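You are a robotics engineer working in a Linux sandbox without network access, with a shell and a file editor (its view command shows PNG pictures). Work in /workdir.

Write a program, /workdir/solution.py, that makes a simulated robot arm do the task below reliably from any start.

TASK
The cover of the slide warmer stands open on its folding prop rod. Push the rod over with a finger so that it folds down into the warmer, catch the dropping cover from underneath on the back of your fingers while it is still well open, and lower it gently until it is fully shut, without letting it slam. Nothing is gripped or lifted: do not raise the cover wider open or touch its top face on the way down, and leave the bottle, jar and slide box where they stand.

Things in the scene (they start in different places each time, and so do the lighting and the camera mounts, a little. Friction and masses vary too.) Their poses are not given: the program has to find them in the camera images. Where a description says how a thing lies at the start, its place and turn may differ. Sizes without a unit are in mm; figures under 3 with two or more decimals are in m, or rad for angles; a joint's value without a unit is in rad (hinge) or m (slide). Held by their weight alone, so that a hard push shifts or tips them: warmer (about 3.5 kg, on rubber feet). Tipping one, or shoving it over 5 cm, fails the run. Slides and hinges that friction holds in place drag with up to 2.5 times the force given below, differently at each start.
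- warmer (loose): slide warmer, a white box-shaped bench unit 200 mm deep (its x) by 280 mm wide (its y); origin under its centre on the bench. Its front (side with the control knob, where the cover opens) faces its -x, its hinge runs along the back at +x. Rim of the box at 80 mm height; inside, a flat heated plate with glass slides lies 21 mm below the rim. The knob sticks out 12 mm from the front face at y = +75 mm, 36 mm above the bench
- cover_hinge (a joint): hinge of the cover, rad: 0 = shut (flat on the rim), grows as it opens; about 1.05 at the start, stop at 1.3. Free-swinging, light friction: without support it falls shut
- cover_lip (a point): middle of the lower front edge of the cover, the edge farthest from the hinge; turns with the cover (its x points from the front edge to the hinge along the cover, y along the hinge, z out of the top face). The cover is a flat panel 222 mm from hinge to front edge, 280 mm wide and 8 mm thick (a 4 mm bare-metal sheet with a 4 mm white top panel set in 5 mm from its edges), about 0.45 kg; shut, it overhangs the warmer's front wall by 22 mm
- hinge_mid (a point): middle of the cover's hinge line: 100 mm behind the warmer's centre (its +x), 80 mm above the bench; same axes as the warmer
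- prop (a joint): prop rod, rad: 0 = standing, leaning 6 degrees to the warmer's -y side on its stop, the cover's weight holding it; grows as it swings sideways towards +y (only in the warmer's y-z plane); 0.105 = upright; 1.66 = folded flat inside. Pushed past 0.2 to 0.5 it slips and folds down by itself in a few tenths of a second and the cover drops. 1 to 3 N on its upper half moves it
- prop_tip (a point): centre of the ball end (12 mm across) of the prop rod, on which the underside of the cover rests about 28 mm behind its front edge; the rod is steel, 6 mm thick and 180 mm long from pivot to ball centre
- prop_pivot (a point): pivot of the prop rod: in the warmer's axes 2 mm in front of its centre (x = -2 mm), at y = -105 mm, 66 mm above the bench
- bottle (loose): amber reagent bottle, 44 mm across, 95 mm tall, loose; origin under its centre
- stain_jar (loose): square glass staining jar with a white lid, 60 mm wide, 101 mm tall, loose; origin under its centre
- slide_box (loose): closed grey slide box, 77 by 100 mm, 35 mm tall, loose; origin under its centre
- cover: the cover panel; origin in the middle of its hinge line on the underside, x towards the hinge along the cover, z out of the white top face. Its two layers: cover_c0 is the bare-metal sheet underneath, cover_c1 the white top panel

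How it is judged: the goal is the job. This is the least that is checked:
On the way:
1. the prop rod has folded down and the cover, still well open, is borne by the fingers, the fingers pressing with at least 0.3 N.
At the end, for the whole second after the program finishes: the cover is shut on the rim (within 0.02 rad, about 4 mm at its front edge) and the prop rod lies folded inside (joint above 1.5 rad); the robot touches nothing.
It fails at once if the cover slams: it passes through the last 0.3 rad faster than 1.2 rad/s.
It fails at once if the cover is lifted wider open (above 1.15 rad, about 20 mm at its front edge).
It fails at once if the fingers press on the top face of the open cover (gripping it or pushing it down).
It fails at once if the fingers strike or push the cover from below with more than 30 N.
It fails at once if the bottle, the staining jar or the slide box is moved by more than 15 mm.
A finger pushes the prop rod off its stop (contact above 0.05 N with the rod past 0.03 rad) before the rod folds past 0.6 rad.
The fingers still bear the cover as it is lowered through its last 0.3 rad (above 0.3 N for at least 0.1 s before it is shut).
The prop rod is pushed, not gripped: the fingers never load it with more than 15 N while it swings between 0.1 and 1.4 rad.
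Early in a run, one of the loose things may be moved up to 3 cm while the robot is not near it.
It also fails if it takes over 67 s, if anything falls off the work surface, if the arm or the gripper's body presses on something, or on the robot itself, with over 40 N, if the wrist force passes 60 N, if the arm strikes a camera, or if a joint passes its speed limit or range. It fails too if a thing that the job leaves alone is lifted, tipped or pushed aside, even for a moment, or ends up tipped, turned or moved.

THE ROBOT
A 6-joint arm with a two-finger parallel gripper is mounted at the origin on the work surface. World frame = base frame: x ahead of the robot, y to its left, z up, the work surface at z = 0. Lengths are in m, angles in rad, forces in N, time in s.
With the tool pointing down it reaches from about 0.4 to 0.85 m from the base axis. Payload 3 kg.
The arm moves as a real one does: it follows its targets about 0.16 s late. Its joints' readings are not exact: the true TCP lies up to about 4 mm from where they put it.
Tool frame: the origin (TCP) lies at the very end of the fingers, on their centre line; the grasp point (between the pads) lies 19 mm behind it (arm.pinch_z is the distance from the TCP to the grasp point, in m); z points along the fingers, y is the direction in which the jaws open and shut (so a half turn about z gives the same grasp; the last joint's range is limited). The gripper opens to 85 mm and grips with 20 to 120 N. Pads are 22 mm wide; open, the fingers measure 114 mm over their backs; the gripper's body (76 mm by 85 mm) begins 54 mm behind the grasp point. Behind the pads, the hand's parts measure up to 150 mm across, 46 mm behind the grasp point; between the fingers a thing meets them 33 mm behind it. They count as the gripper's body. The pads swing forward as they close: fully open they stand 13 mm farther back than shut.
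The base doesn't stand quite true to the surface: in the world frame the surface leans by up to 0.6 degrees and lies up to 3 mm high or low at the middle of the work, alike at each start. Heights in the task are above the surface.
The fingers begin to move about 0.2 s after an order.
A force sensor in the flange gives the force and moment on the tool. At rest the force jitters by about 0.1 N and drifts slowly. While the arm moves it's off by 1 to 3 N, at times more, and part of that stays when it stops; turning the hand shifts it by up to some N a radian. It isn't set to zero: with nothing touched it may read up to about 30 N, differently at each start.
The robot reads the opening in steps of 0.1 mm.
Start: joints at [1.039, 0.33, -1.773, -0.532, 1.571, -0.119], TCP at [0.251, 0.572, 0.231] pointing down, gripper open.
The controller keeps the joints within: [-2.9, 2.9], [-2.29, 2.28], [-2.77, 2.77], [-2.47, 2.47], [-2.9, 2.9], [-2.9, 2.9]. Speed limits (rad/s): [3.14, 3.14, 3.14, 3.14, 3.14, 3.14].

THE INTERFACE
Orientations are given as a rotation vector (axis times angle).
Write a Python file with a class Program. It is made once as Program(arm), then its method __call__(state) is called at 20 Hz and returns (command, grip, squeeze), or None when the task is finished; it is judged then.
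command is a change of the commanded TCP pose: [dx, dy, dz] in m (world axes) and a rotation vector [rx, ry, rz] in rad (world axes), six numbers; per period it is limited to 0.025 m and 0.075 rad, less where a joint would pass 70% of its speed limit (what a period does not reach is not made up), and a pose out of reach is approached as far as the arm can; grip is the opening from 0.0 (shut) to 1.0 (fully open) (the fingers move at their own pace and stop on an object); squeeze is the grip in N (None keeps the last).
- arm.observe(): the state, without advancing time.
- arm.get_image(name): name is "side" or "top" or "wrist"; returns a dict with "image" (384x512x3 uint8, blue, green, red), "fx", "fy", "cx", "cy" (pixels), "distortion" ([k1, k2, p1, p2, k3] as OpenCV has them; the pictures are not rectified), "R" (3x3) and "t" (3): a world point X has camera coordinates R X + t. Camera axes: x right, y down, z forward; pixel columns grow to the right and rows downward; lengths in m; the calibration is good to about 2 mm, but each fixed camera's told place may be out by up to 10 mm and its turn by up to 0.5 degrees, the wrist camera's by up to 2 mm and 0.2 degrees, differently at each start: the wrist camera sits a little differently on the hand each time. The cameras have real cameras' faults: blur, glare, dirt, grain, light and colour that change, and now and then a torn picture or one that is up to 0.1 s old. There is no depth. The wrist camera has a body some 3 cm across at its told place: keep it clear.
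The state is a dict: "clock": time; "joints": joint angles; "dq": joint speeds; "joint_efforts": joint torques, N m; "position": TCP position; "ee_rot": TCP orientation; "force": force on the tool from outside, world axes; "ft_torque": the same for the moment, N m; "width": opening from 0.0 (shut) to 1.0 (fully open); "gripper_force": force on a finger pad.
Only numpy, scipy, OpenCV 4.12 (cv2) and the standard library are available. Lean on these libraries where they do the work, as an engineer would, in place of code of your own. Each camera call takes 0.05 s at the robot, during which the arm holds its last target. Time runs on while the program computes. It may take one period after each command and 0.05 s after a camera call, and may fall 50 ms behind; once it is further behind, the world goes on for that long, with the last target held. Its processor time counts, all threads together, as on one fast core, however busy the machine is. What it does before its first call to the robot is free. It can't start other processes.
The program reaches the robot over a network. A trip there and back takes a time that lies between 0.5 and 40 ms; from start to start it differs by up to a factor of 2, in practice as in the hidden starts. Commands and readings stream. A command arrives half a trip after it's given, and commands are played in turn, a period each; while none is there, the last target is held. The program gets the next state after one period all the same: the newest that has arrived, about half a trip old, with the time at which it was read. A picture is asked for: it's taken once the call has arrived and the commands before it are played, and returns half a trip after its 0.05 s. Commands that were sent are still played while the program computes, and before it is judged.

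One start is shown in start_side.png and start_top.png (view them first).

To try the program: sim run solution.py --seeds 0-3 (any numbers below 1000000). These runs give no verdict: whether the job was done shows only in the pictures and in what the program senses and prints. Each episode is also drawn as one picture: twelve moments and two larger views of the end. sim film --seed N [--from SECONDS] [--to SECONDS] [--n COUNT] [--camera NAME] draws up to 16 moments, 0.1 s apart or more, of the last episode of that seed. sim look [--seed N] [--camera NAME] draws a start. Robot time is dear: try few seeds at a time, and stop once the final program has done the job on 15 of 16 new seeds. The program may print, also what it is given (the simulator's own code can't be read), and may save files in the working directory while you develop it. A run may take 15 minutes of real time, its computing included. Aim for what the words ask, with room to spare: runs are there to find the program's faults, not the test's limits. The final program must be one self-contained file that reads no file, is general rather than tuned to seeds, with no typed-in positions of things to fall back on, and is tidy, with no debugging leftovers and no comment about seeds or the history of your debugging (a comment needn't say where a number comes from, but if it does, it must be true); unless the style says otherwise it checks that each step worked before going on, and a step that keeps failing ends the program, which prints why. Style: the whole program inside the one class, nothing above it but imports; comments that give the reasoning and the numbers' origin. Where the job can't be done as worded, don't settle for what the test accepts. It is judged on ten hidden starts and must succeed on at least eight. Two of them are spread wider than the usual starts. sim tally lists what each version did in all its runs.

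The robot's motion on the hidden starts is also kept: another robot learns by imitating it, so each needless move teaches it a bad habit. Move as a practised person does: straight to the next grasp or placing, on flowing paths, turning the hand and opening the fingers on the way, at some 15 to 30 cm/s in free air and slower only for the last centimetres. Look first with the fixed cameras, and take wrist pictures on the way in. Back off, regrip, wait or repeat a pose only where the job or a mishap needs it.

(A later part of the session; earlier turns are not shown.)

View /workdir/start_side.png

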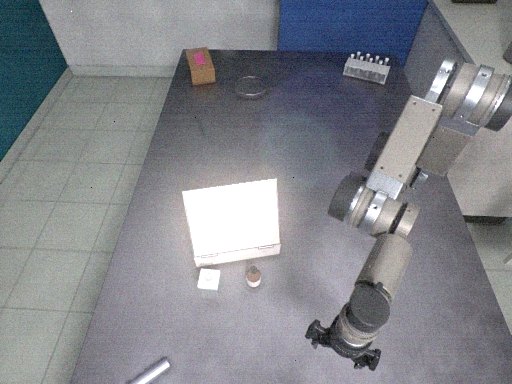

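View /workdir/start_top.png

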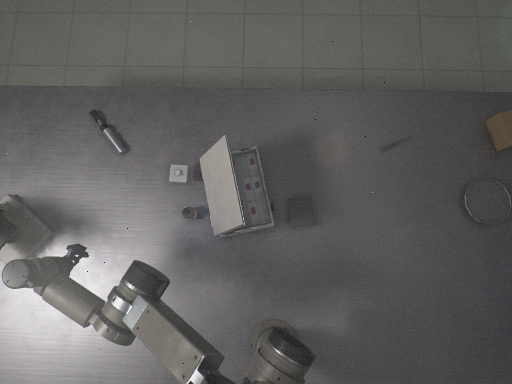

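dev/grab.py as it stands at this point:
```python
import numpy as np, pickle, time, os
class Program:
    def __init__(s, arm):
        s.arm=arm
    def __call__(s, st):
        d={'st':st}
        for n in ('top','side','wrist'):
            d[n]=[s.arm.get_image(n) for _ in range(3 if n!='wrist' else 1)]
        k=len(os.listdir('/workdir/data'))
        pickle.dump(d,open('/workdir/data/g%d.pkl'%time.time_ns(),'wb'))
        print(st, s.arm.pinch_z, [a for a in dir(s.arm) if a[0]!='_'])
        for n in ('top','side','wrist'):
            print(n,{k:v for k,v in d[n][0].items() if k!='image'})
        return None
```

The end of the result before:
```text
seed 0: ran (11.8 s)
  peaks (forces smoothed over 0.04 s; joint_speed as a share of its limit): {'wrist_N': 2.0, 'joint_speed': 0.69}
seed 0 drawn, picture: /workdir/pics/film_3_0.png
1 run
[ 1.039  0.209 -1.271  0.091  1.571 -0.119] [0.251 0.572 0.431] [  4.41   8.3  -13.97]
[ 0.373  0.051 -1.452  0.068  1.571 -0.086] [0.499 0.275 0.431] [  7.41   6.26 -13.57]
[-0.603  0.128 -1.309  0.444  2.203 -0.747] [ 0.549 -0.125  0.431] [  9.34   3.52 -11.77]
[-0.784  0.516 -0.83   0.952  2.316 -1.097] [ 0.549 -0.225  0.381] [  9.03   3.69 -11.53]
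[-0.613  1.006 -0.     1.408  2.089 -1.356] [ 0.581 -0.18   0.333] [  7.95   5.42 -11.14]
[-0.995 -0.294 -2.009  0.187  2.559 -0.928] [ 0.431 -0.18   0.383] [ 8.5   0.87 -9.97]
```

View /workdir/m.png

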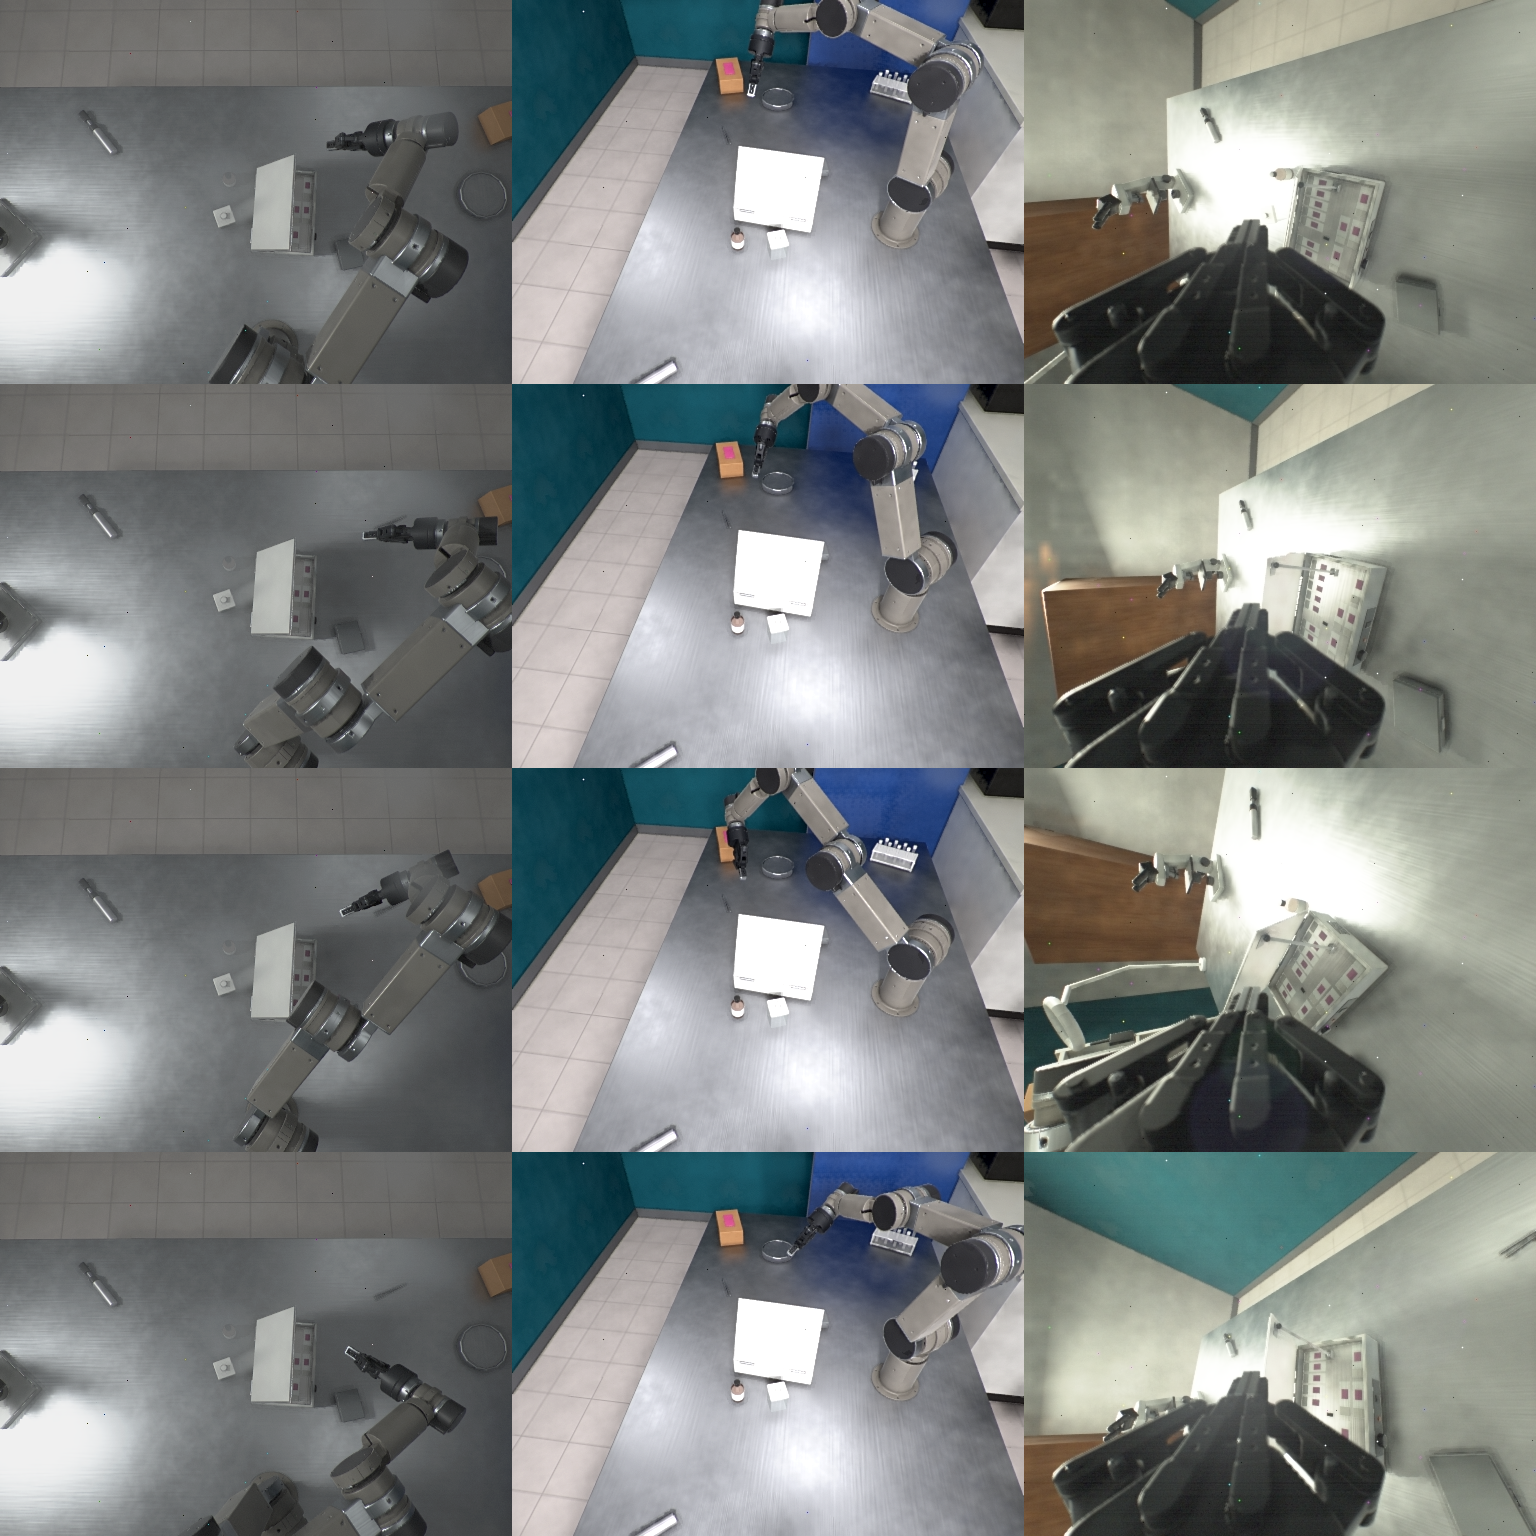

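```bash
cd /workdir; cat > dev/fitkin.py <<'E'
import pickle,numpy as np
from scipy.spatial.transform import Rotation as Ro
from scipy.optimize import least_squares
l,im=pickle.load(open('dev/kin.pkl','rb'))
Q=np.array([s['joints'] for s,c in l]);P=np.array([s['position'] for s,c in l]);R=Ro.from_rotvec([s['ee_rot'] for s,c in l])
def rz(a,ax): return Ro.from_rotvec(np.outer(a,ax))
X,Y,Z=np.eye(3)
import itertools
best=[]
for s5,s6,a5 in itertools.product((1,-1),(1,-1),(0,)):
  for ax6 in (Y,Z):
    Rs=[rz(Q[:,0],Z)];Rs.append(Rs[-1]*rz(Q[:,1],Y));Rs.append(Rs[-1]*rz(-Q[:,2],Y));Rs.append(Rs[-1]*rz(Q[:,3],Y));Rs.append(Rs[-1]*rz(s5*Q[:,4],Z));Rs.append(Rs[-1]*rz(s6*Q[:,5],ax6))
    E=Rs[-1].inv()*R
    e=(E*E.mean().inv()).magnitude().max()
    print(s5,s6,ax6,e,E.mean().as_matrix().round(3).tolist())
    if e<0.02:
        M=[r.as_matrix() for r in Rs]
        cols=[np.tile(Z,(len(Q),1)),M[0]@X,M[0]@Y,M[1]@Z,M[1]@X,M[2]@Z,M[2]@X,M[3]@Z,M[3]@X,M[4]@Y,M[4]@X,M[5]@X,M[5]@Z]
        A=np.stack(cols,-1).reshape(-1,len(cols));x=np.linalg.lstsq(A,P.ravel(),rcond=None)[0]
        print(x.round(4),abs(A@x-P.ravel()).max())
i=im[0];Rt=Ro.from_rotvec(i['st']['ee_rot']).as_matrix();w=i['wrist']
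print(Rt.T@(-w['R'].T@w['t']-i['st']['position']),(w['R']@Rt).round(3))
for s,c in l[:30]: print(round(s['clock'],3),s['position'].round(4),c[:3].round(4),round(s['width'],3),s['force'].round(2))
E
python3 dev/fitkin.py
```

View /workdir/pics/film_3_0.png

```text
1 1 [0. 1. 0.] 1.4989352799666467 [[0.937, -0.349, 0.0], [0.0, -0.0, -1.0], [0.349, 0.937, -0.0]]
1 1 [0. 0. 1.] 1.0086993114689833 [[0.415, -0.706, 0.574], [0.415, -0.415, -0.81], [0.81, 0.574, 0.121]]
1 -1 [0. 1. 0.] 3.87863687158228e-15 [[0.0, -1.0, -0.0], [0.0, 0.0, -1.0], [1.0, 0.0, 0.0]]
[ 0.2755  0.      0.0742  0.3619 -0.      0.3148  0.      0.232  -0.
 -0.2269  0.     -0.     -0.    ] 8.881784197001252e-16
1 -1 [0. 0. 1.] 1.0086993114689833 [[0.415, -0.706, -0.574], [-0.415, 0.415, -0.81], [0.81, 0.574, -0.121]]
-1 1 [0. 1. 0.] 1.2420986299302657 [[0.116, 0.927, -0.356], [-0.569, 0.356, 0.742], [0.814, 0.116, 0.569]]
-1 1 [0. 0. 1.] 1.4696289755547862 [[0.145, 0.277, -0.95], [-0.631, 0.766, 0.127], [0.762, 0.58, 0.286]]
-1 -1 [0. 1. 0.] 1.4210109932841442 [[-0.74, 0.186, -0.647], [-0.403, 0.647, 0.647], [0.539, 0.74, -0.403]]
-1 -1 [0. 0. 1.] 0.9443945014235744 [[-0.567, 0.811, -0.145], [-0.107, 0.102, 0.989], [0.817, 0.576, 0.029]]
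[ 0.0787522   0.0230104  -0.14208328] [[ 0.001  1.     0.   ]
 [-0.952  0.001 -0.306]
 [-0.306 -0.     0.952]]
0.0 [0.2506 0.5723 0.2308] [0.     0.     0.0001] 1.001 [  4.43   8.16 -13.65]
0.042 [0.2506 0.5723 0.2308] [0.     0.     0.0011] 1.001 [  4.61   8.02 -13.63]
0.092 [0.2505 0.5723 0.2307] [0.     0.     0.0029] 1.001 [  4.35   8.09 -13.53]
0.142 [0.2506 0.5723 0.2307] [0.     0.     0.0055] 1.001 [  4.58   8.26 -13.63]
0.192 [0.2506 0.5723 0.2308] [0.     0.     0.0084] 1.001 [  4.49   8.2  -13.63]
0.242 [0.2504 0.572  0.231 ] [0.     0.     0.0116] 0.96 [  3.99   7.86 -15.2 ]
0.292 [0.2501 0.5716 0.2331] [0.     0.     0.0145] 0.884 [  4.35   7.44 -15.5 ]
0.342 [0.2501 0.5716 0.2383] [0.     0.     0.0171] 0.803 [  3.74   8.77 -14.97]
0.392 [0.2503 0.5719 0.2461] [0.     0.     0.0189] 0.719 [  3.37   8.08 -14.17]
0.442 [0.2504 0.5721 0.2564] [0.     0.     0.0199] 0.634 [  4.26   7.85 -14.64]
0.492 [0.2506 0.5724 0.2693] [0.     0.     0.0199] 0.545 [  4.32   8.59 -14.59]
0.542 [0.2508 0.5727 0.2846] [0.     0.     0.0189] 0.454 [  3.48   8.   -16.11]
0.592 [0.251  0.5731 0.3019] [0.     0.     0.0171] 0.362 [  3.23   8.64 -15.61]
0.642 [0.2512 0.5734 0.3204] [0.     0.     0.0145] 0.267 [  3.97   9.52 -13.75]
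0.692 [0.2514 0.5737 0.3393] [0.     0.     0.0116] 0.174 [  3.26   8.78 -13.83]
0.742 [0.2515 0.5738 0.3577] [0.     0.     0.0084] 0.084 [  2.54   7.74 -13.62]
0.792 [0.2515 0.5739 0.3747] [0.     0.     0.0055] 0.008 [  3.85   8.82 -13.8 ]
0.842 [0.2514 0.5737 0.3898] [0.     0.     0.0029] 0.0 [  4.14   7.57 -13.12]
0.892 [0.2513 0.5735 0.4022] [0.     0.     0.0011] 0.0 [  3.98   7.98 -14.09]
0.942 [0.2511 0.5733 0.4119] [0.     0.     0.0001] 0.0 [  3.94   7.31 -13.26]
0.992 [0.251  0.5731 0.419 ] [0. 0. 0.] 0.0 [  4.58   8.7  -13.46]
1.042 [0.2509 0.5728 0.4238] [0. 0. 0.] 0.0 [  4.15   8.64 -12.85]
1.092 [0.2507 0.5727 0.4268] [0. 0. 0.] 0.0 [  4.12   8.18 -13.5 ]
1.142 [0.2507 0.5725 0.4286] [0. 0. 0.] 0.0 [  4.38   8.49 -14.01]
1.192 [0.2507 0.5725 0.4296] [0. 0. 0.] 0.0 [  4.32   8.37 -13.85]
1.242 [0.2506 0.5725 0.4302] [0. 0. 0.] 0.0 [  4.33   8.36 -14.  ]
1.292 [0.2506 0.5724 0.4306] [ 0.     -0.0001  0.    ] 0.0 [  4.3    7.91 -13.68]
1.542 [0.2506 0.5725 0.4313] [ 0.0004 -0.0005  0.    ] 0.0 [  4.47   8.33 -13.91]
1.592 [0.2507 0.5725 0.4313] [ 0.0011 -0.0013  0.    ] 0.0 [  4.38   8.36 -13.78]
1.642 [0.2507 0.5725 0.4313] [ 0.0021 -0.0026  0.    ] 0.0 [  4.54   8.24 -13.83]
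```

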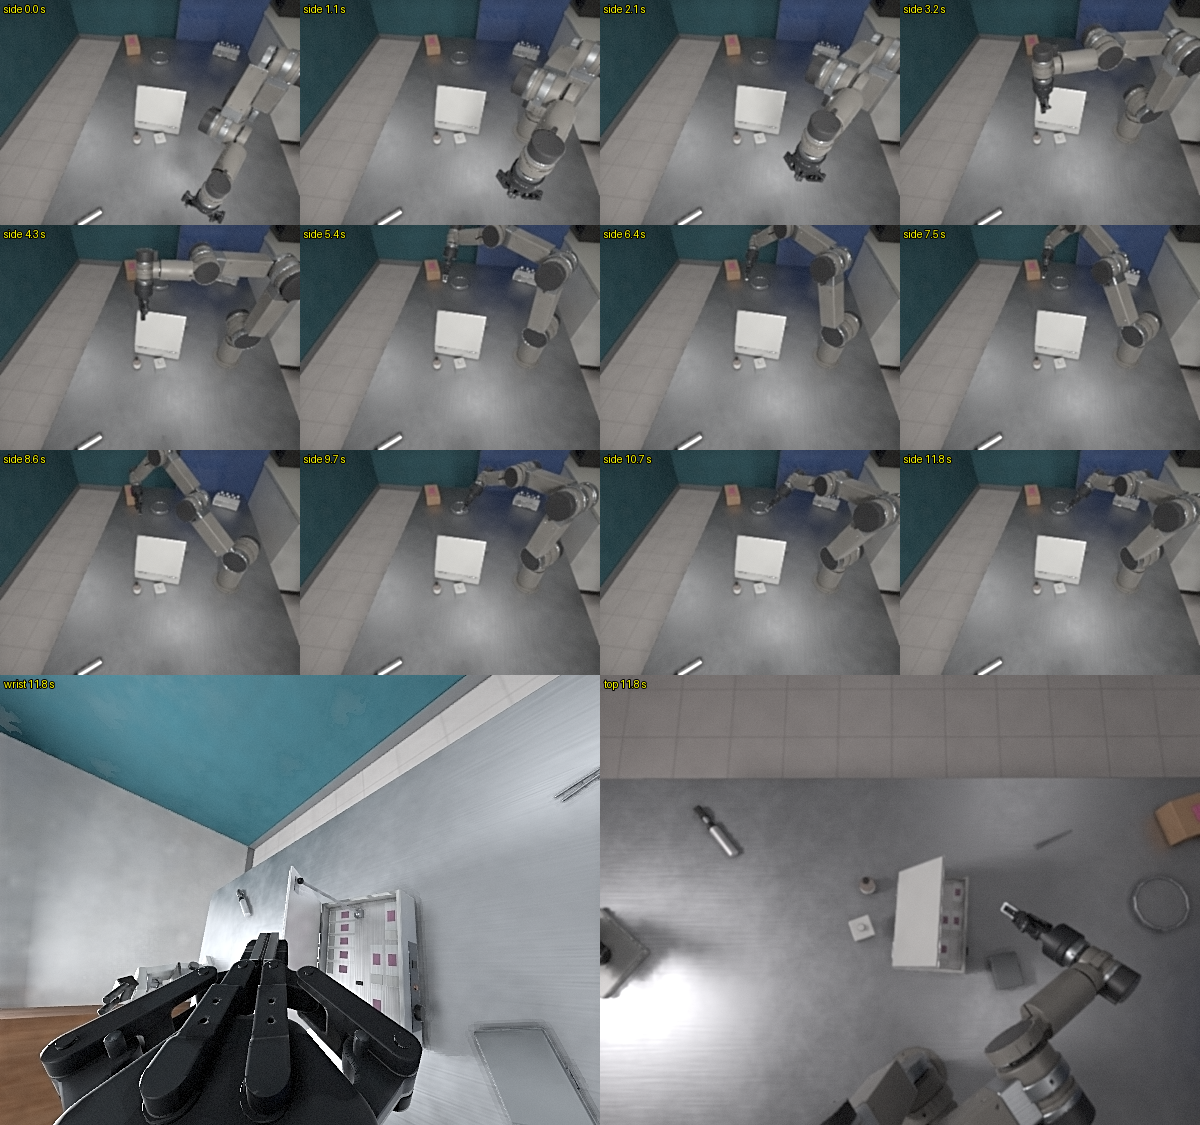

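```bash
cd /workdir; rm data/*; cat > dev/grab.py <<'E'
import pickle, time
class Program:
    def __init__(s, arm): s.arm=arm
    def __call__(s, st):
        d={n:s.arm.get_image(n) for n in ('top','side')}
        f='g%d'%time.time_ns(); pickle.dump(d,open('/workdir/data/%s.pkl'%f,'wb')); print(f)
E
sim run dev/grab.py --seeds 0-31 > dev/grab.log; python3 - <<'E'
import re,os
t=open('dev/grab.log').read()
for s,f in re.findall(r'seed (\d+): ran.*?(g\d{10,})',t,re.S): os.rename(f'data/{f}.pkl',f'data/s{int(s):02d}.pkl')
E
ls data | wc -l; python3 -c "
import pickle,cv2,numpy as np
D=[pickle.load(open('data/s%02d.pkl'%i,'rb')) for i in range(32)]
t=[d['top']['image'][70:290,140:390] for d in D];s=[d['side']['image'][100:320,110:360] for d in D]
cv2.imwrite('m.png',np.vstack([np.hstack(x[i*8:i*8+8]) for i in range(4) for x in (t,s)]))"
```

View /workdir/m.png

```text
32
```

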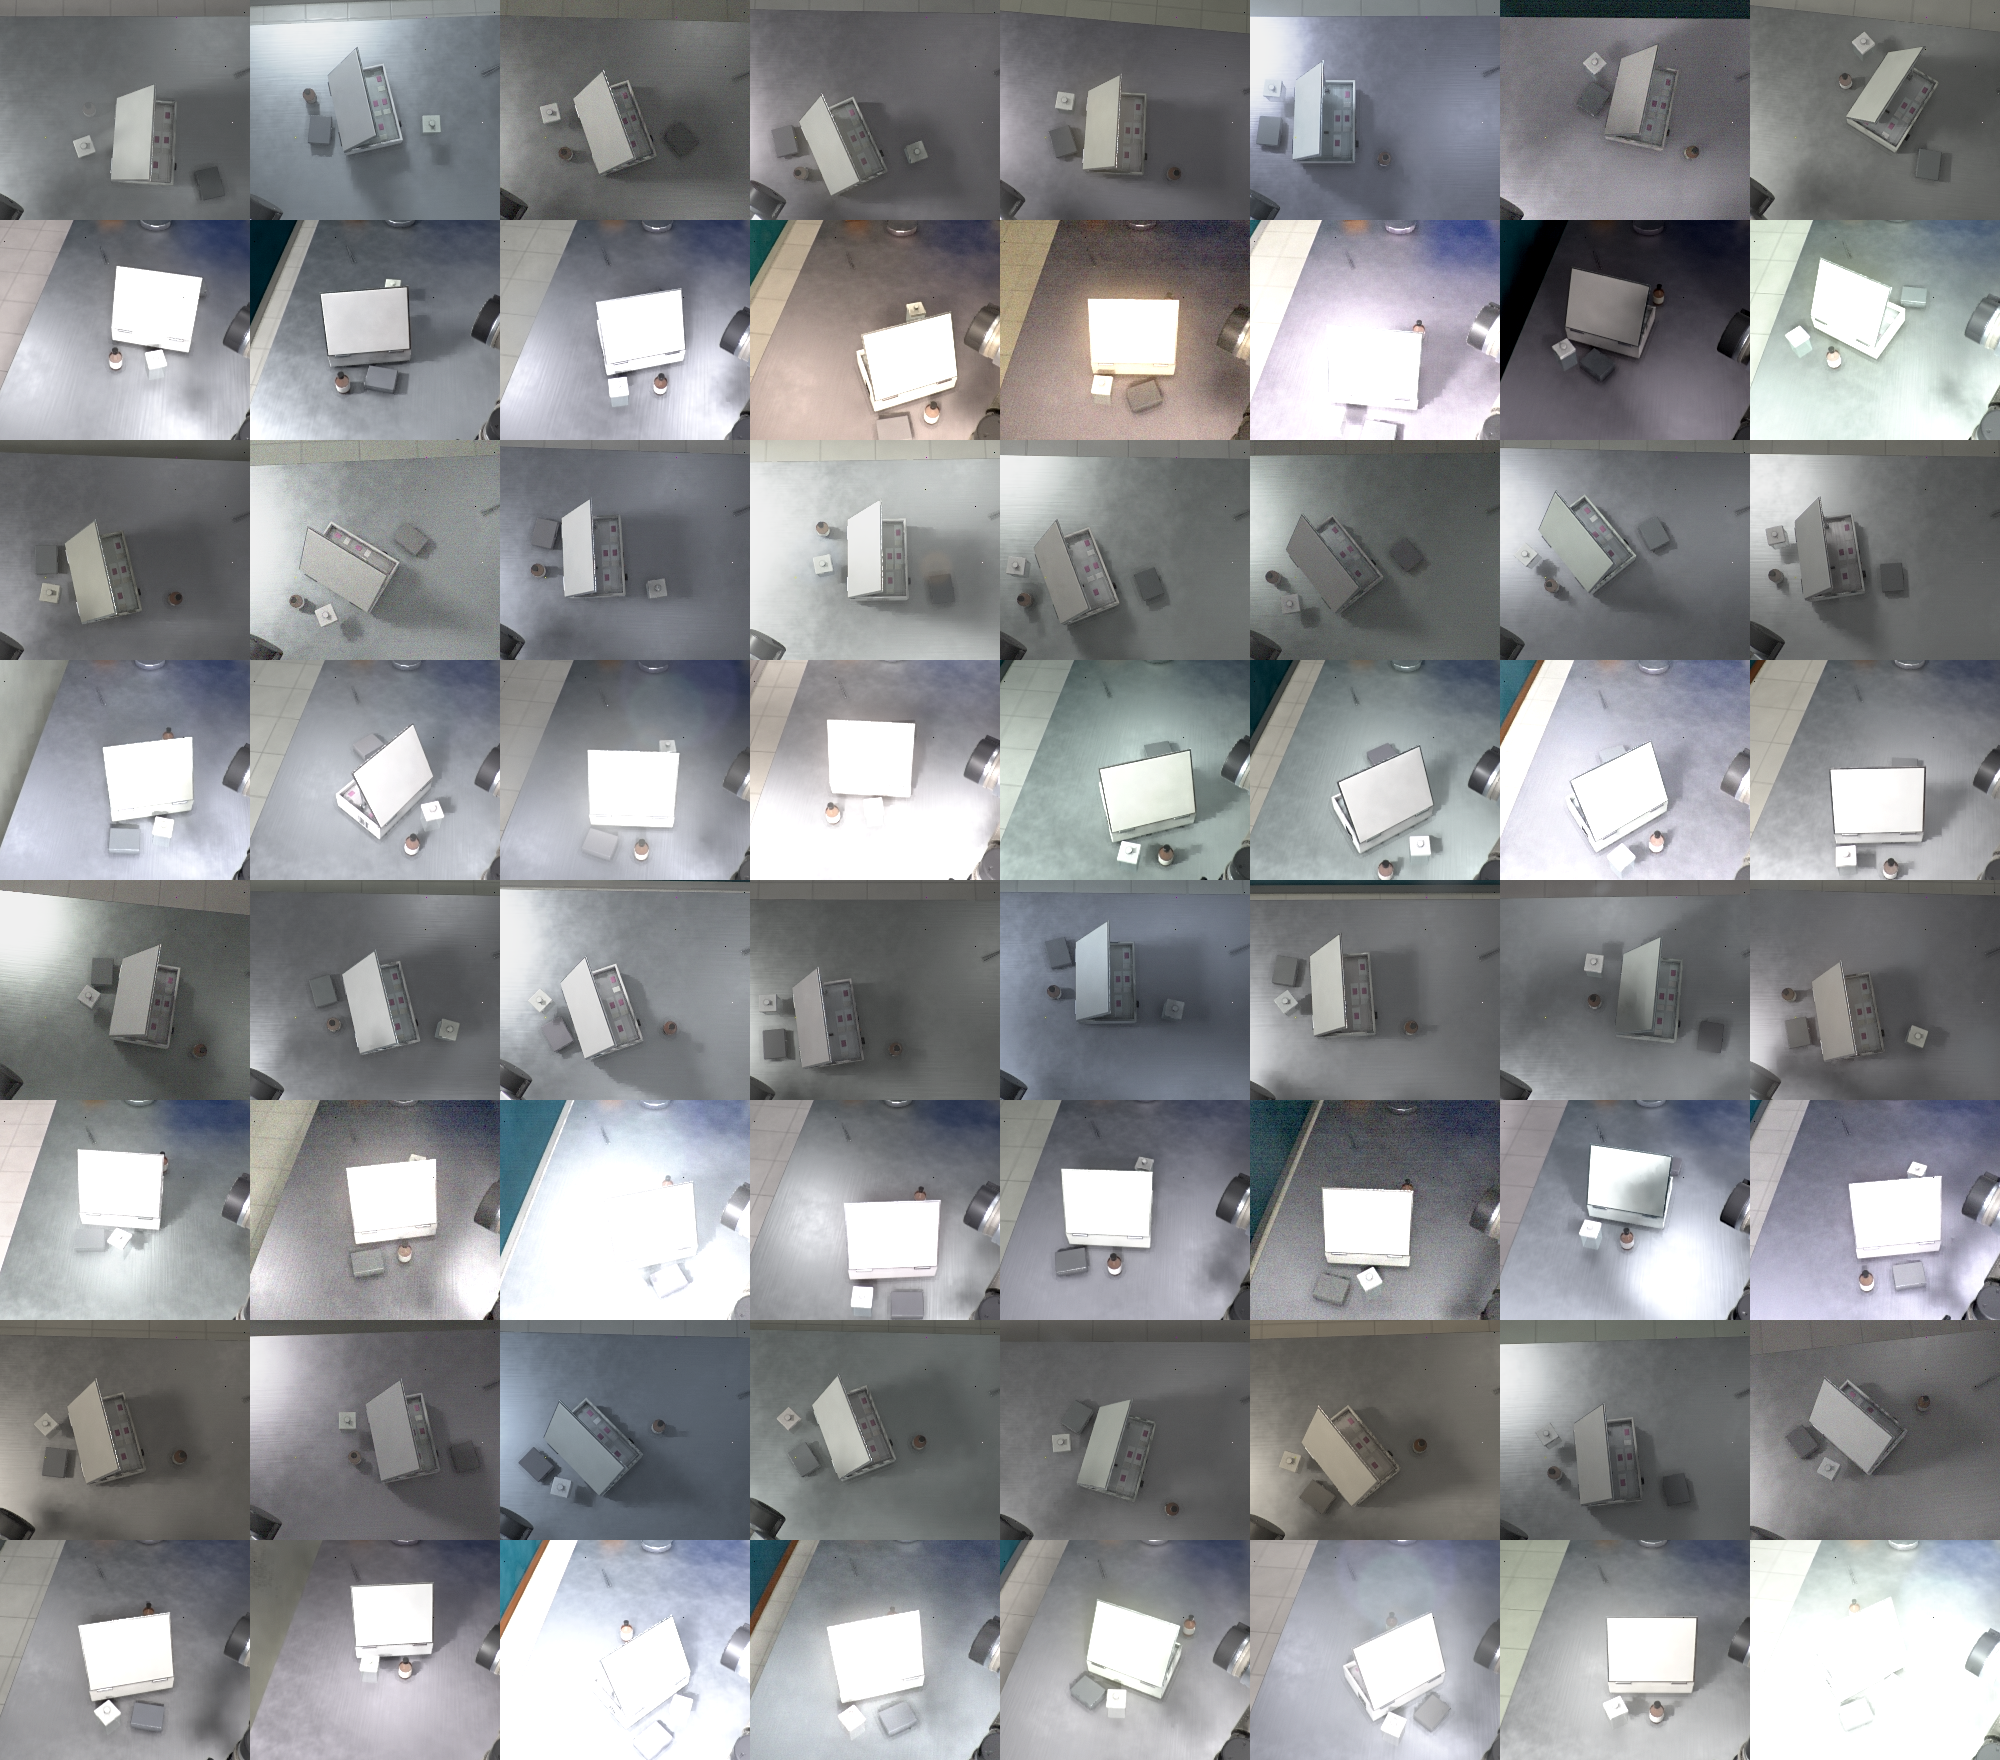

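```bash
cd /workdir; cat > dev/est0.py <<'E'
import pickle,cv2,numpy as np,time
TH=1.048
def cov(r,y,h=0,th=TH): return [0.1-r*np.cos(th)+h*np.sin(th),y,0.08+r*np.sin(th)+h*np.cos(th)]
SEG=np.array([[cov(.222,-.14,.002),cov(.222,.14,.002)],[cov(0,-.14,.004),cov(0,.14,.004)],[cov(0,-.14,.002),cov(.222,-.14,.002)],[cov(0,.14,.002),cov(.222,.14,.002)],
 [[-.1,-.14,.08],[-.1,.14,.08]],[[-.1,-.14,.08],[-.02,-.14,.08]],[[-.1,.14,.08],[-.02,.14,.08]]])
def proj(c,X): return cv2.projectPoints(X.reshape(-1,3).astype(float),cv2.Rodrigues(c['R'])[0],c['t'],np.array([[c['fx'],0,c['cx']],[0,c['fy'],c['cy']],[0,0,1]]),c['distortion'])[0].reshape(X.shape[:-1]+(2,))
def place(p,X):
    c,s=np.cos(p[2]),np.sin(p[2]); return X@np.array([[c,s,0],[-s,c,0],[0,0,1]])+[p[0],p[1],0]
def coarse(c):
    g=cv2.GaussianBlur(np.log(cv2.medianBlur(cv2.cvtColor(c['image'],cv2.COLOR_BGR2GRAY),3).astype(np.float32)+10),(0,0),.8)
    cell=.004; xs=np.arange(.1,1.0,cell); ys=np.arange(-.5,.5,cell)
    G=np.stack(np.meshgrid(xs,ys,indexing='ij'),-1)
    K=np.array([[c['fx'],0,c['cx']],[0,c['fy'],c['cy']],[0,0,1]])
    pts=[];
    for a,b in SEG:
        n=max(2,int(np.linalg.norm(b-a)/.025))
        for f in (np.arange(n)+.5)/n: pts.append((a+f*(b-a),b-a))
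    P=np.array([p for p,d in pts]);D=np.array([d for p,d in pts])
    und=cv2.undistort(g,K,c['distortion'])
    gx=cv2.Sobel(und,cv2.CV_32F,1,0)/8;gy=cv2.Sobel(und,cv2.CV_32F,0,1)/8
    nb=12
    E=np.stack([cv2.GaussianBlur(cv2.dilate(np.tanh(np.maximum(abs(gx*np.cos(a)+gy*np.sin(a))-1.5*abs(-gx*np.sin(a)+gy*np.cos(a)),0)/.03).astype(np.float32),np.ones((3,3))),(0,0),1) for a in np.arange(nb)*np.pi/nb])
    xy=np.stack(np.meshgrid(np.arange(.3,.8,.01),np.arange(-.25,.25,.01),indexing='ij'),-1).reshape(-1,2)
    off=(np.c_[xy,0*xy[:,0]]@(K@c['R']).T).astype(np.float32)
    res=[]
    for yaw in np.radians(np.arange(0,360,4)):
        W=place([0,0,yaw],P); h=((W@c['R'].T+c['t'])@K.T).astype(np.float32)
        d=proj(c,place([.55,0,yaw],P+D*.01))-proj(c,place([.55,0,yaw],P)); b=np.round((np.arctan2(d[:,1],d[:,0])+np.pi/2)/np.pi*nb).astype(int)%nb
        w=h[None,:,2]+off[:,None,2]
        u=np.clip(((h[None,:,0]+off[:,None,0])/w+.5).astype(int),0,511);v=np.clip(((h[None,:,1]+off[:,None,1])/w+.5).astype(int),0,383)
        s=E[b[None],v,u].mean(1);i=s.argmax();res.append((s[i],*xy[i],yaw))
    res=np.array(res);b=res[res[:,0].argmax()]
    o=res[abs((res[:,3]-b[3]+np.pi)%(2*np.pi)-np.pi)>.4][:,0].max()
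    return b,o
if __name__=='__main__':
    T=[];out=[]
    for i in range(32):
        c=pickle.load(open('data/s%02d.pkl'%i,'rb'))['top'];t=time.time();b,o=coarse(c);out.append(b[1:])
        print(i,b[:3].round(3),round(np.degrees(b[3])),round(o,2),round(time.time()-t,2))
        im=cv2.resize(c['image'],None,fx=4,fy=4,interpolation=cv2.INTER_CUBIC);im=cv2.convertScaleAbs(im,alpha=1.5)
        for s in proj(c,place(b[1:],SEG)): 
            for f in np.linspace(0,1,8): cv2.circle(im,tuple(((s[0]*f+s[1]*(1-f)+.5)*4).astype(int)),1,(0,255,0),-1)
        u,v=(proj(c,place(b[1:],np.array([[-.03,0,.12]])))[0]*4).astype(int);T.append(im[v-300:v+300,u-300:u+300])
    np.save('dev/poses.npy',out)
    cv2.imwrite('m.png',np.vstack([np.hstack([T[i] for i in r]) for r in((0,1,7),(9,22,26))]))
    l,im=pickle.load(open('dev/kin.pkl','rb'))
    cv2.imwrite('m2.png',np.hstack([cv2.resize(im[k]['wrist']['image'][100:330,200:420],None,fx=4,fy=4,interpolation=cv2.INTER_CUBIC) for k in(3,4)]))
E
python3 dev/est0.py
```

View /workdir/m.png

View /workdir/m2.png

```text
0 [ 0.905  0.45  -0.04 ] 84 0.61 0.27
1 [0.861 0.55  0.08 ] 100 0.54 0.34
2 [0.975 0.5   0.06 ] 108 0.66 0.27
3 [0.945 0.4   0.15 ] 116 0.69 0.24
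4 [0.911 0.47  0.07 ] 92 0.61 0.27
5 [0.914 0.51  0.19 ] 88 0.57 0.36
6 [ 0.891  0.58  -0.04 ] 80 0.64 0.25
7 [0.951 0.59  0.   ] 64 0.69 0.25
8 [0.919 0.45  0.08 ] 104 0.62 0.31
9 [0.858 0.51  0.12 ] 144 0.63 0.35
10 [0.926 0.5   0.13 ] 96 0.6 0.39
11 [0.912 0.51  0.04 ] 88 0.59 0.37
12 [0.873 0.46  0.19 ] 112 0.56 0.3
13 [0.882 0.5   0.18 ] 128 0.59 0.27
14 [0.817 0.54  0.16 ] 132 0.61 0.37
15 [0.875 0.51  0.21 ] 100 0.56 0.34
16 [ 0.95  0.52 -0.03] 88 0.65 0.41
17 [0.967 0.47  0.04 ] 104 0.66 0.34
18 [0.949 0.45  0.13 ] 108 0.63 0.31
19 [0.898 0.45  0.19 ] 100 0.57 0.31
20 [0.892 0.57  0.07 ] 92 0.59 0.39
21 [0.96 0.56 0.13] 92 0.62 0.34
22 [ 0.864  0.52  -0.04 ] 84 0.57 0.25
23 [0.897 0.44  0.12 ] 100 0.57 0.35
24 [0.908 0.51  0.13 ] 104 0.6 0.33
25 [ 0.891  0.49  -0.06 ] 100 0.64 0.25
26 [0.868 0.47  0.15 ] 136 0.63 0.27
27 [0.928 0.52  0.11 ] 112 0.65 0.35
28 [0.928 0.48  0.08 ] 76 0.62 0.33
29 [0.954 0.46  0.13 ] 128 0.62 0.33
30 [0.755 0.44  0.08 ] 96 0.54 0.37
31 [0.928 0.59  0.07 ] 132 0.66 0.39
```

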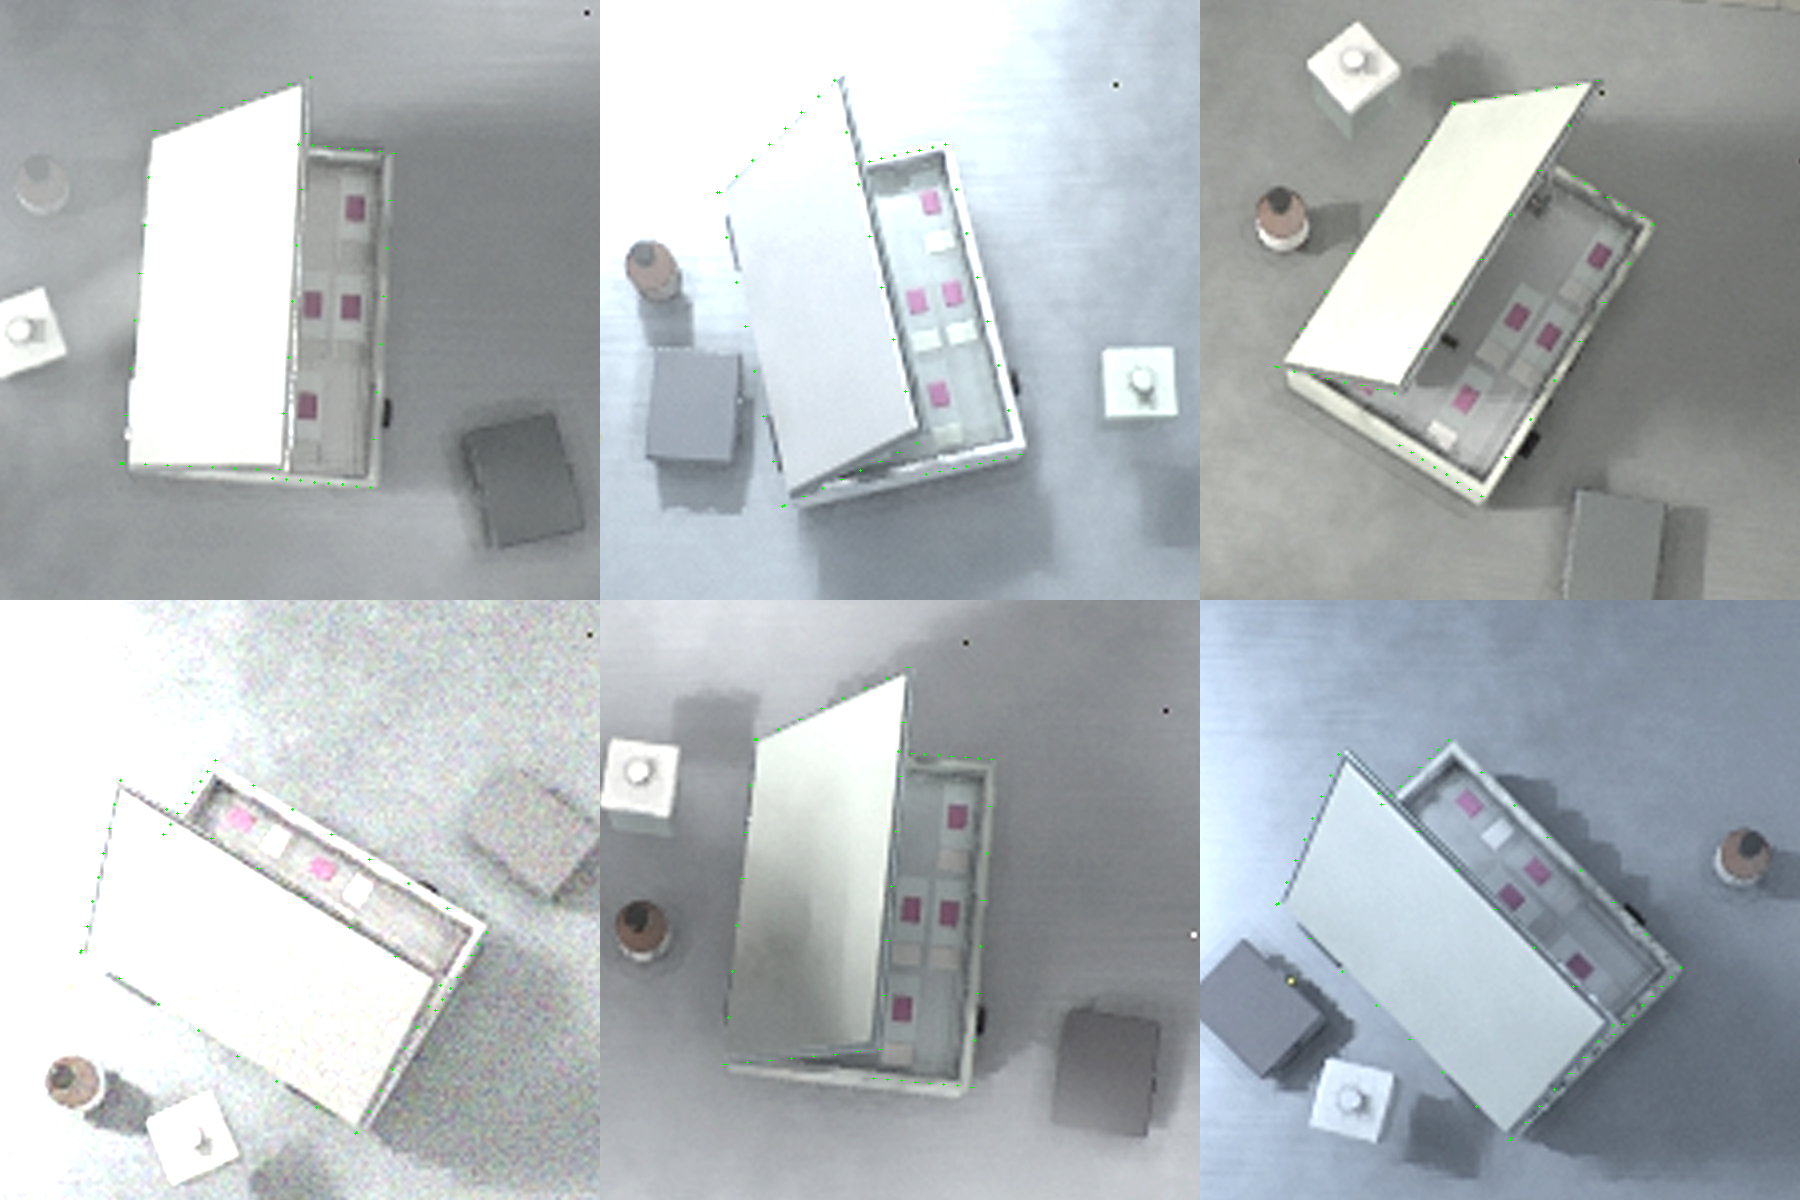

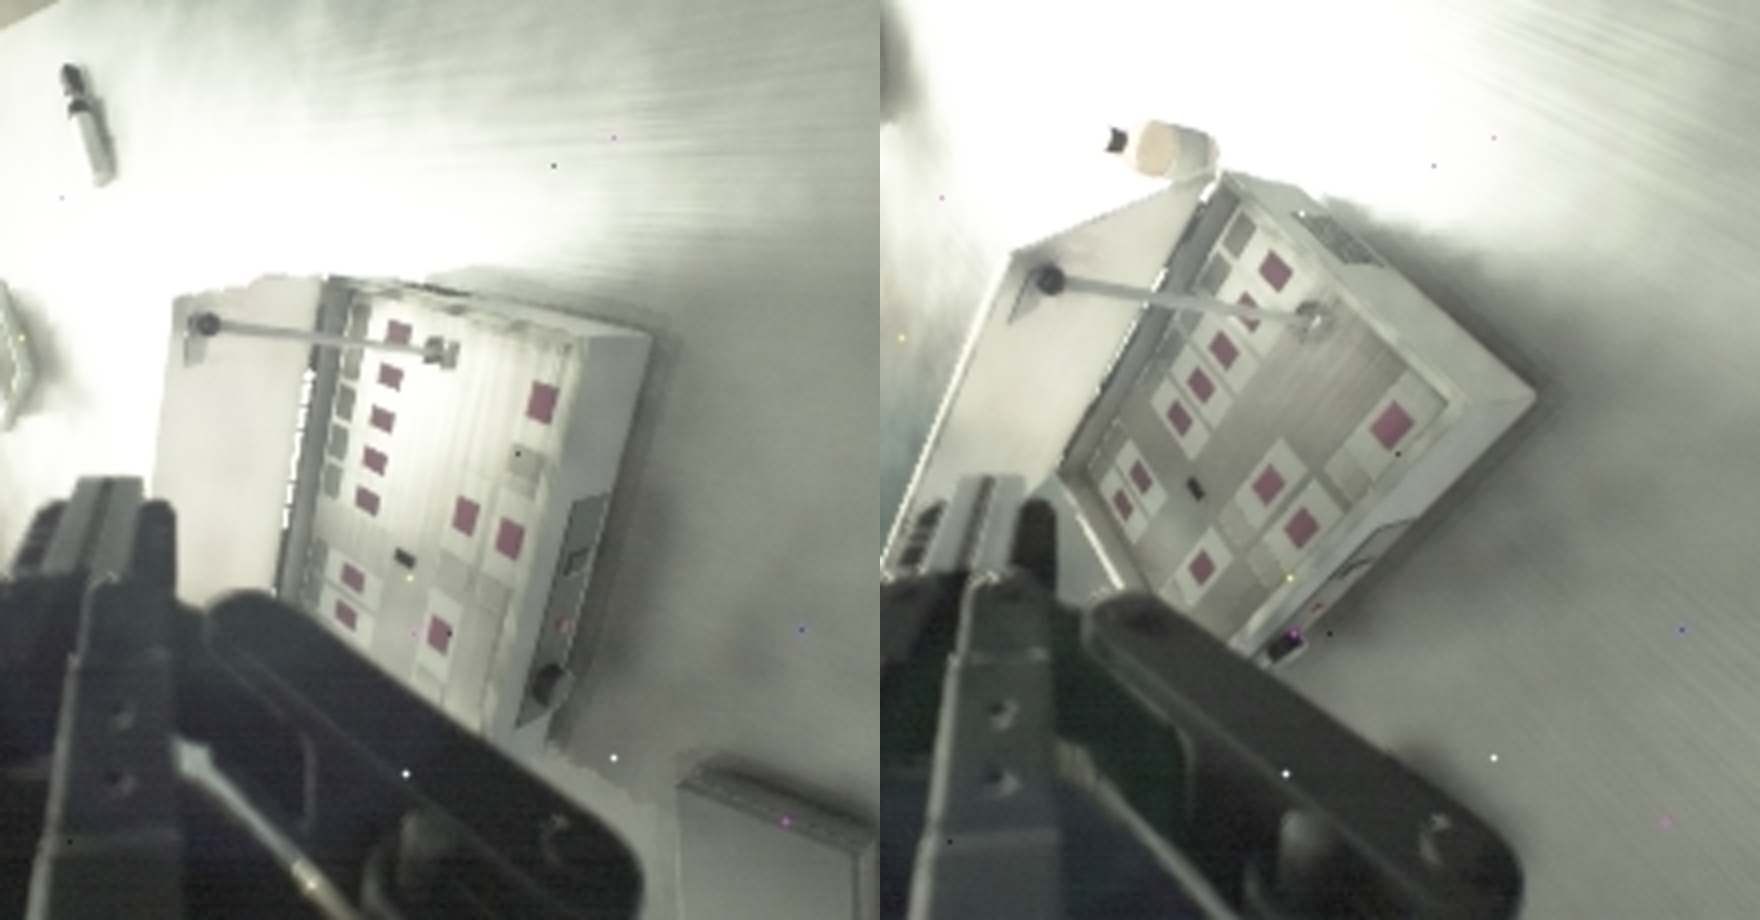

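```bash
cd /workdir; cat > dev/feas.py <<'E'
import numpy as np
from scipy.spatial.transform import Rotation as Ro
def ik(p,R):
    a=R[:,2];W=p-.2269*a
    q1=np.arctan2(W[1],W[0])-np.arcsin(.0742/np.hypot(*W[:2]))
    e=np.array([np.cos(q1),np.sin(q1),0]);n=np.array([-e[1],e[0],0])
    q5=np.arccos(-a@n);b=np.arctan2(-a[2],a@e)
    r=W@e-.232*np.sin(b);z=W[2]-.232*np.cos(b)-.2755
    d=np.hypot(r,z)
    return d,q5,b,z+.2755
def att(phi,psi,roll):
    a=np.array([np.cos(phi)*np.cos(psi),np.cos(phi)*np.sin(psi),-np.sin(phi)])
    x=np.array([np.sin(psi),-np.cos(psi),0]);R=np.c_[x,np.cross(a,x),a]
    return R@Ro.from_rotvec([0,0,roll]).as_matrix()
def ring(prof):
    P=[]
    for (z0,x0,y0),(z1,x1,y1) in zip(prof,prof[1:]):
        for f in np.linspace(0,1,12):
            z,x,y=z0+f*(z1-z0),x0+f*(x1-x0),y0+f*(y1-y0)
            P+=[(sx*x,sy*y,-z) for sx in(1,-1) for sy in(1,-1)]
    return np.array(P)/1000
FING=np.r_[ring([(0,11,6.5),(37,11,6.5)]),ring([(14,7,13),(37,7,14.5)])]
ang=np.linspace(0,6.28,24)
BODY=np.r_[ring([(44,7,28),(50,7,32),(88,7,63)]),ring([(40,17,12),(100,19,20)]),np.array([(.038*np.cos(t),.042*np.sin(t),-z) for t in ang for z in(.073,.09,.12)])]
def angle(P):
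    r=np.hypot(.1-P[:,0],P[:,2]-.08);t=np.arctan2(P[:,2]-.08,.1-P[:,0]);return r,t
def clear(R):
    F=FING@R.T;tip=np.array([.008,0,.218]);r,t=angle(F+tip);th=t[r<.222].max()
    r,t=angle(BODY@R.T+tip);a=r*np.cos(t-th)-.222;h=-r*np.sin(t-th)
    return np.where(a>0,np.hypot(a,np.maximum(h,0)),h).min()
if __name__=='__main__':
  for roll in(0,-90):
    print('roll',roll,'clearance mm rows phi, cols psi 10..-50')
    for phi in range(15,55,5): print(phi,[round(1000*clear(att(*np.radians([phi,psi,roll])))) for psi in range(10,-51,-10)])
  P=np.load('dev/poses.npy');P=np.r_[P,[[.62,.1,2.5],[.63,0,1.0],[.62,-.1,2.0],[.4,.2,1.5]]]
  for k,(x,y,yaw) in enumerate(P):
    Z=Ro.from_rotvec([0,0,yaw]).as_matrix();o=[]
    for tip in([.008,-.15,.218],[-.11,-.08,.065]):
      for phi in(22,28,35,45):
        ok=[psi for psi in range(0,-61,-3) if ik(Z@tip+[x,y,0],Z@att(*np.radians([phi,psi,0])))[0]<.655]
        o.append(ok[0] if ok else None)
    print(k,x.round(2),y.round(2),round(np.degrees(yaw)),o,np.round(ik(Z@tip+[x,y,0],Z@att(*np.radians([25,o[4] or 0,0]))),2))
E
python3 dev/feas.py
```

```text
roll 0 clearance mm rows phi, cols psi 10..-50
15 [15, 14, 15, 14, 13, 11, 5]
20 [11, 10, 11, 11, 9, 7, 1]
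25 [7, 6, 7, 6, 5, 3, -4]
30 [2, 2, 2, 2, 1, -1, -9]
35 [-2, -3, -2, -3, -3, -5, -10]
40 [-6, -6, -6, -7, -7, -8, -15]
45 [-9, -9, -9, -10, -10, -11, -18]
50 [-12, -13, -12, -13, -13, -16, -20]
roll -90 clearance mm rows phi, cols psi 10..-50
15 [22, 23, 22, 20, 17, 13, 1]
20 [20, 21, 20, 18, 15, 9, -4]
25 [17, 18, 17, 15, 12, 5, -9]
30 [14, 15, 14, 12, 9, 1, -14]
35 [10, 11, 10, 9, 6, -5, -19]
40 [7, 8, 7, 5, 3, -10, -25]
45 [4, 5, 4, 2, -2, -15, -30]
50 [0, 1, 0, -1, -7, -19, -33]
0 0.45 -0.04 84 [0, 0, 0, 0, 0, 0, 0, 0] [0.47 2.38 2.48 0.34]
1 0.55 0.08 100 [0, 0, 0, 0, 0, 0, 0, 0] [0.57 2.43 2.44 0.34]
2 0.5 0.06 108 [0, 0, 0, 0, 0, 0, 0, 0] [0.58 2.31 2.53 0.35]
3 0.4 0.15 116 [0, 0, 0, 0, 0, 0, 0, 0] [0.49 2.31 2.53 0.35]
4 0.47 0.07 92 [0, 0, 0, 0, 0, 0, 0, 0] [0.46 2.44 2.42 0.34]
5 0.51 0.19 88 [0, 0, 0, 0, 0, 0, 0, 0] [0.39 2.61 2.15 0.29]
6 0.58 -0.04 80 [0, 0, 0, 0, 0, 0, 0, 0] [0.54 2.51 2.35 0.32]
7 0.59 0.0 64 [0, 0, 0, 0, 0, 0, 0, 0] [0.4  2.66 2.   0.26]
8 0.45 0.08 104 [0, 0, 0, 0, 0, 0, 0, 0] [0.5  2.34 2.51 0.35]
9 0.51 0.12 144 [-12, -6, 0, 0, -21, -12, 0, 0] [0.63 2.3  2.54 0.35]
10 0.5 0.13 96 [0, 0, 0, 0, 0, 0, 0, 0] [0.47 2.49 2.37 0.33]
11 0.51 0.04 88 [0, 0, 0, 0, 0, 0, 0, 0] [0.48 2.47 2.4  0.33]
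12 0.46 0.19 112 [0, 0, 0, 0, 0, 0, 0, 0] [0.51 2.41 2.46 0.34]
13 0.5 0.18 128 [0, 0, 0, 0, 0, 0, 0, 0] [0.63 2.27 2.56 0.35]
14 0.54 0.16 132 [-12, -6, 0, 0, -15, -6, 0, 0] [0.62 2.39 2.48 0.34]
15 0.51 0.21 100 [0, 0, 0, 0, 0, 0, 0, 0] [0.47 2.54 2.29 0.31]
16 0.52 -0.03 88 [0, 0, 0, 0, 0, 0, 0, 0] [0.54 2.41 2.46 0.34]
17 0.47 0.04 104 [0, 0, 0, 0, 0, 0, 0, 0] [0.54 2.31 2.53 0.35]
18 0.45 0.13 108 [0, 0, 0, 0, 0, 0, 0, 0] [0.5  2.37 2.49 0.35]
19 0.45 0.19 100 [0, 0, 0, 0, 0, 0, 0, 0] [0.43 2.5  2.35 0.32]
20 0.57 0.07 92 [0, 0, 0, 0, 0, 0, 0, 0] [0.54 2.5  2.36 0.33]
21 0.56 0.13 92 [0, 0, 0, 0, 0, 0, 0, 0] [0.5  2.55 2.29 0.31]
22 0.52 -0.04 84 [0, 0, 0, 0, 0, 0, 0, 0] [0.52 2.44 2.43 0.34]
23 0.44 0.12 100 [0, 0, 0, 0, 0, 0, 0, 0] [0.45 2.42 2.45 0.34]
24 0.51 0.13 104 [0, 0, 0, 0, 0, 0, 0, 0] [0.53 2.43 2.44 0.34]
25 0.49 -0.06 100 [0, 0, 0, 0, 0, 0, 0, 0] [0.59 2.26 2.56 0.36]
26 0.47 0.15 136 [0, 0, 0, 0, 0, 0, 0, 0] [0.64 2.15 2.61 0.36]
27 0.52 0.11 112 [0, 0, 0, 0, 0, 0, 0, 0] [0.59 2.34 2.51 0.35]
28 0.48 0.08 76 [0, 0, 0, 0, 0, 0, 0, 0] [0.35 2.58 2.22 0.3 ]
29 0.46 0.13 128 [0, 0, 0, 0, 0, 0, 0, 0] [0.6  2.2  2.59 0.36]
30 0.44 0.08 96 [0, 0, 0, 0, 0, 0, 0, 0] [0.45 2.4  2.46 0.34]
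31 0.59 0.07 132 [-21, -18, -12, 0, -27, -21, -15, -3] [0.64 2.45 2.42 0.33]
32 0.62 0.1 143 [-33, -27, -21, -15, -42, -36, -30, -21] [0.63 2.55 2.29 0.31]
33 0.63 0.0 57 [0, 0, 0, 0, 0, 0, 0, 0] [0.38 2.7  1.74 0.2 ]
34 0.62 -0.1 115 [-24, -21, -15, -9, -33, -27, -21, -12] [0.62 2.54 2.3  0.32]
35 0.4 0.2 86 [0, 0, 0, 0, 0, 0, 0, 0] [0.28 2.59 2.2  0.3 ]
```

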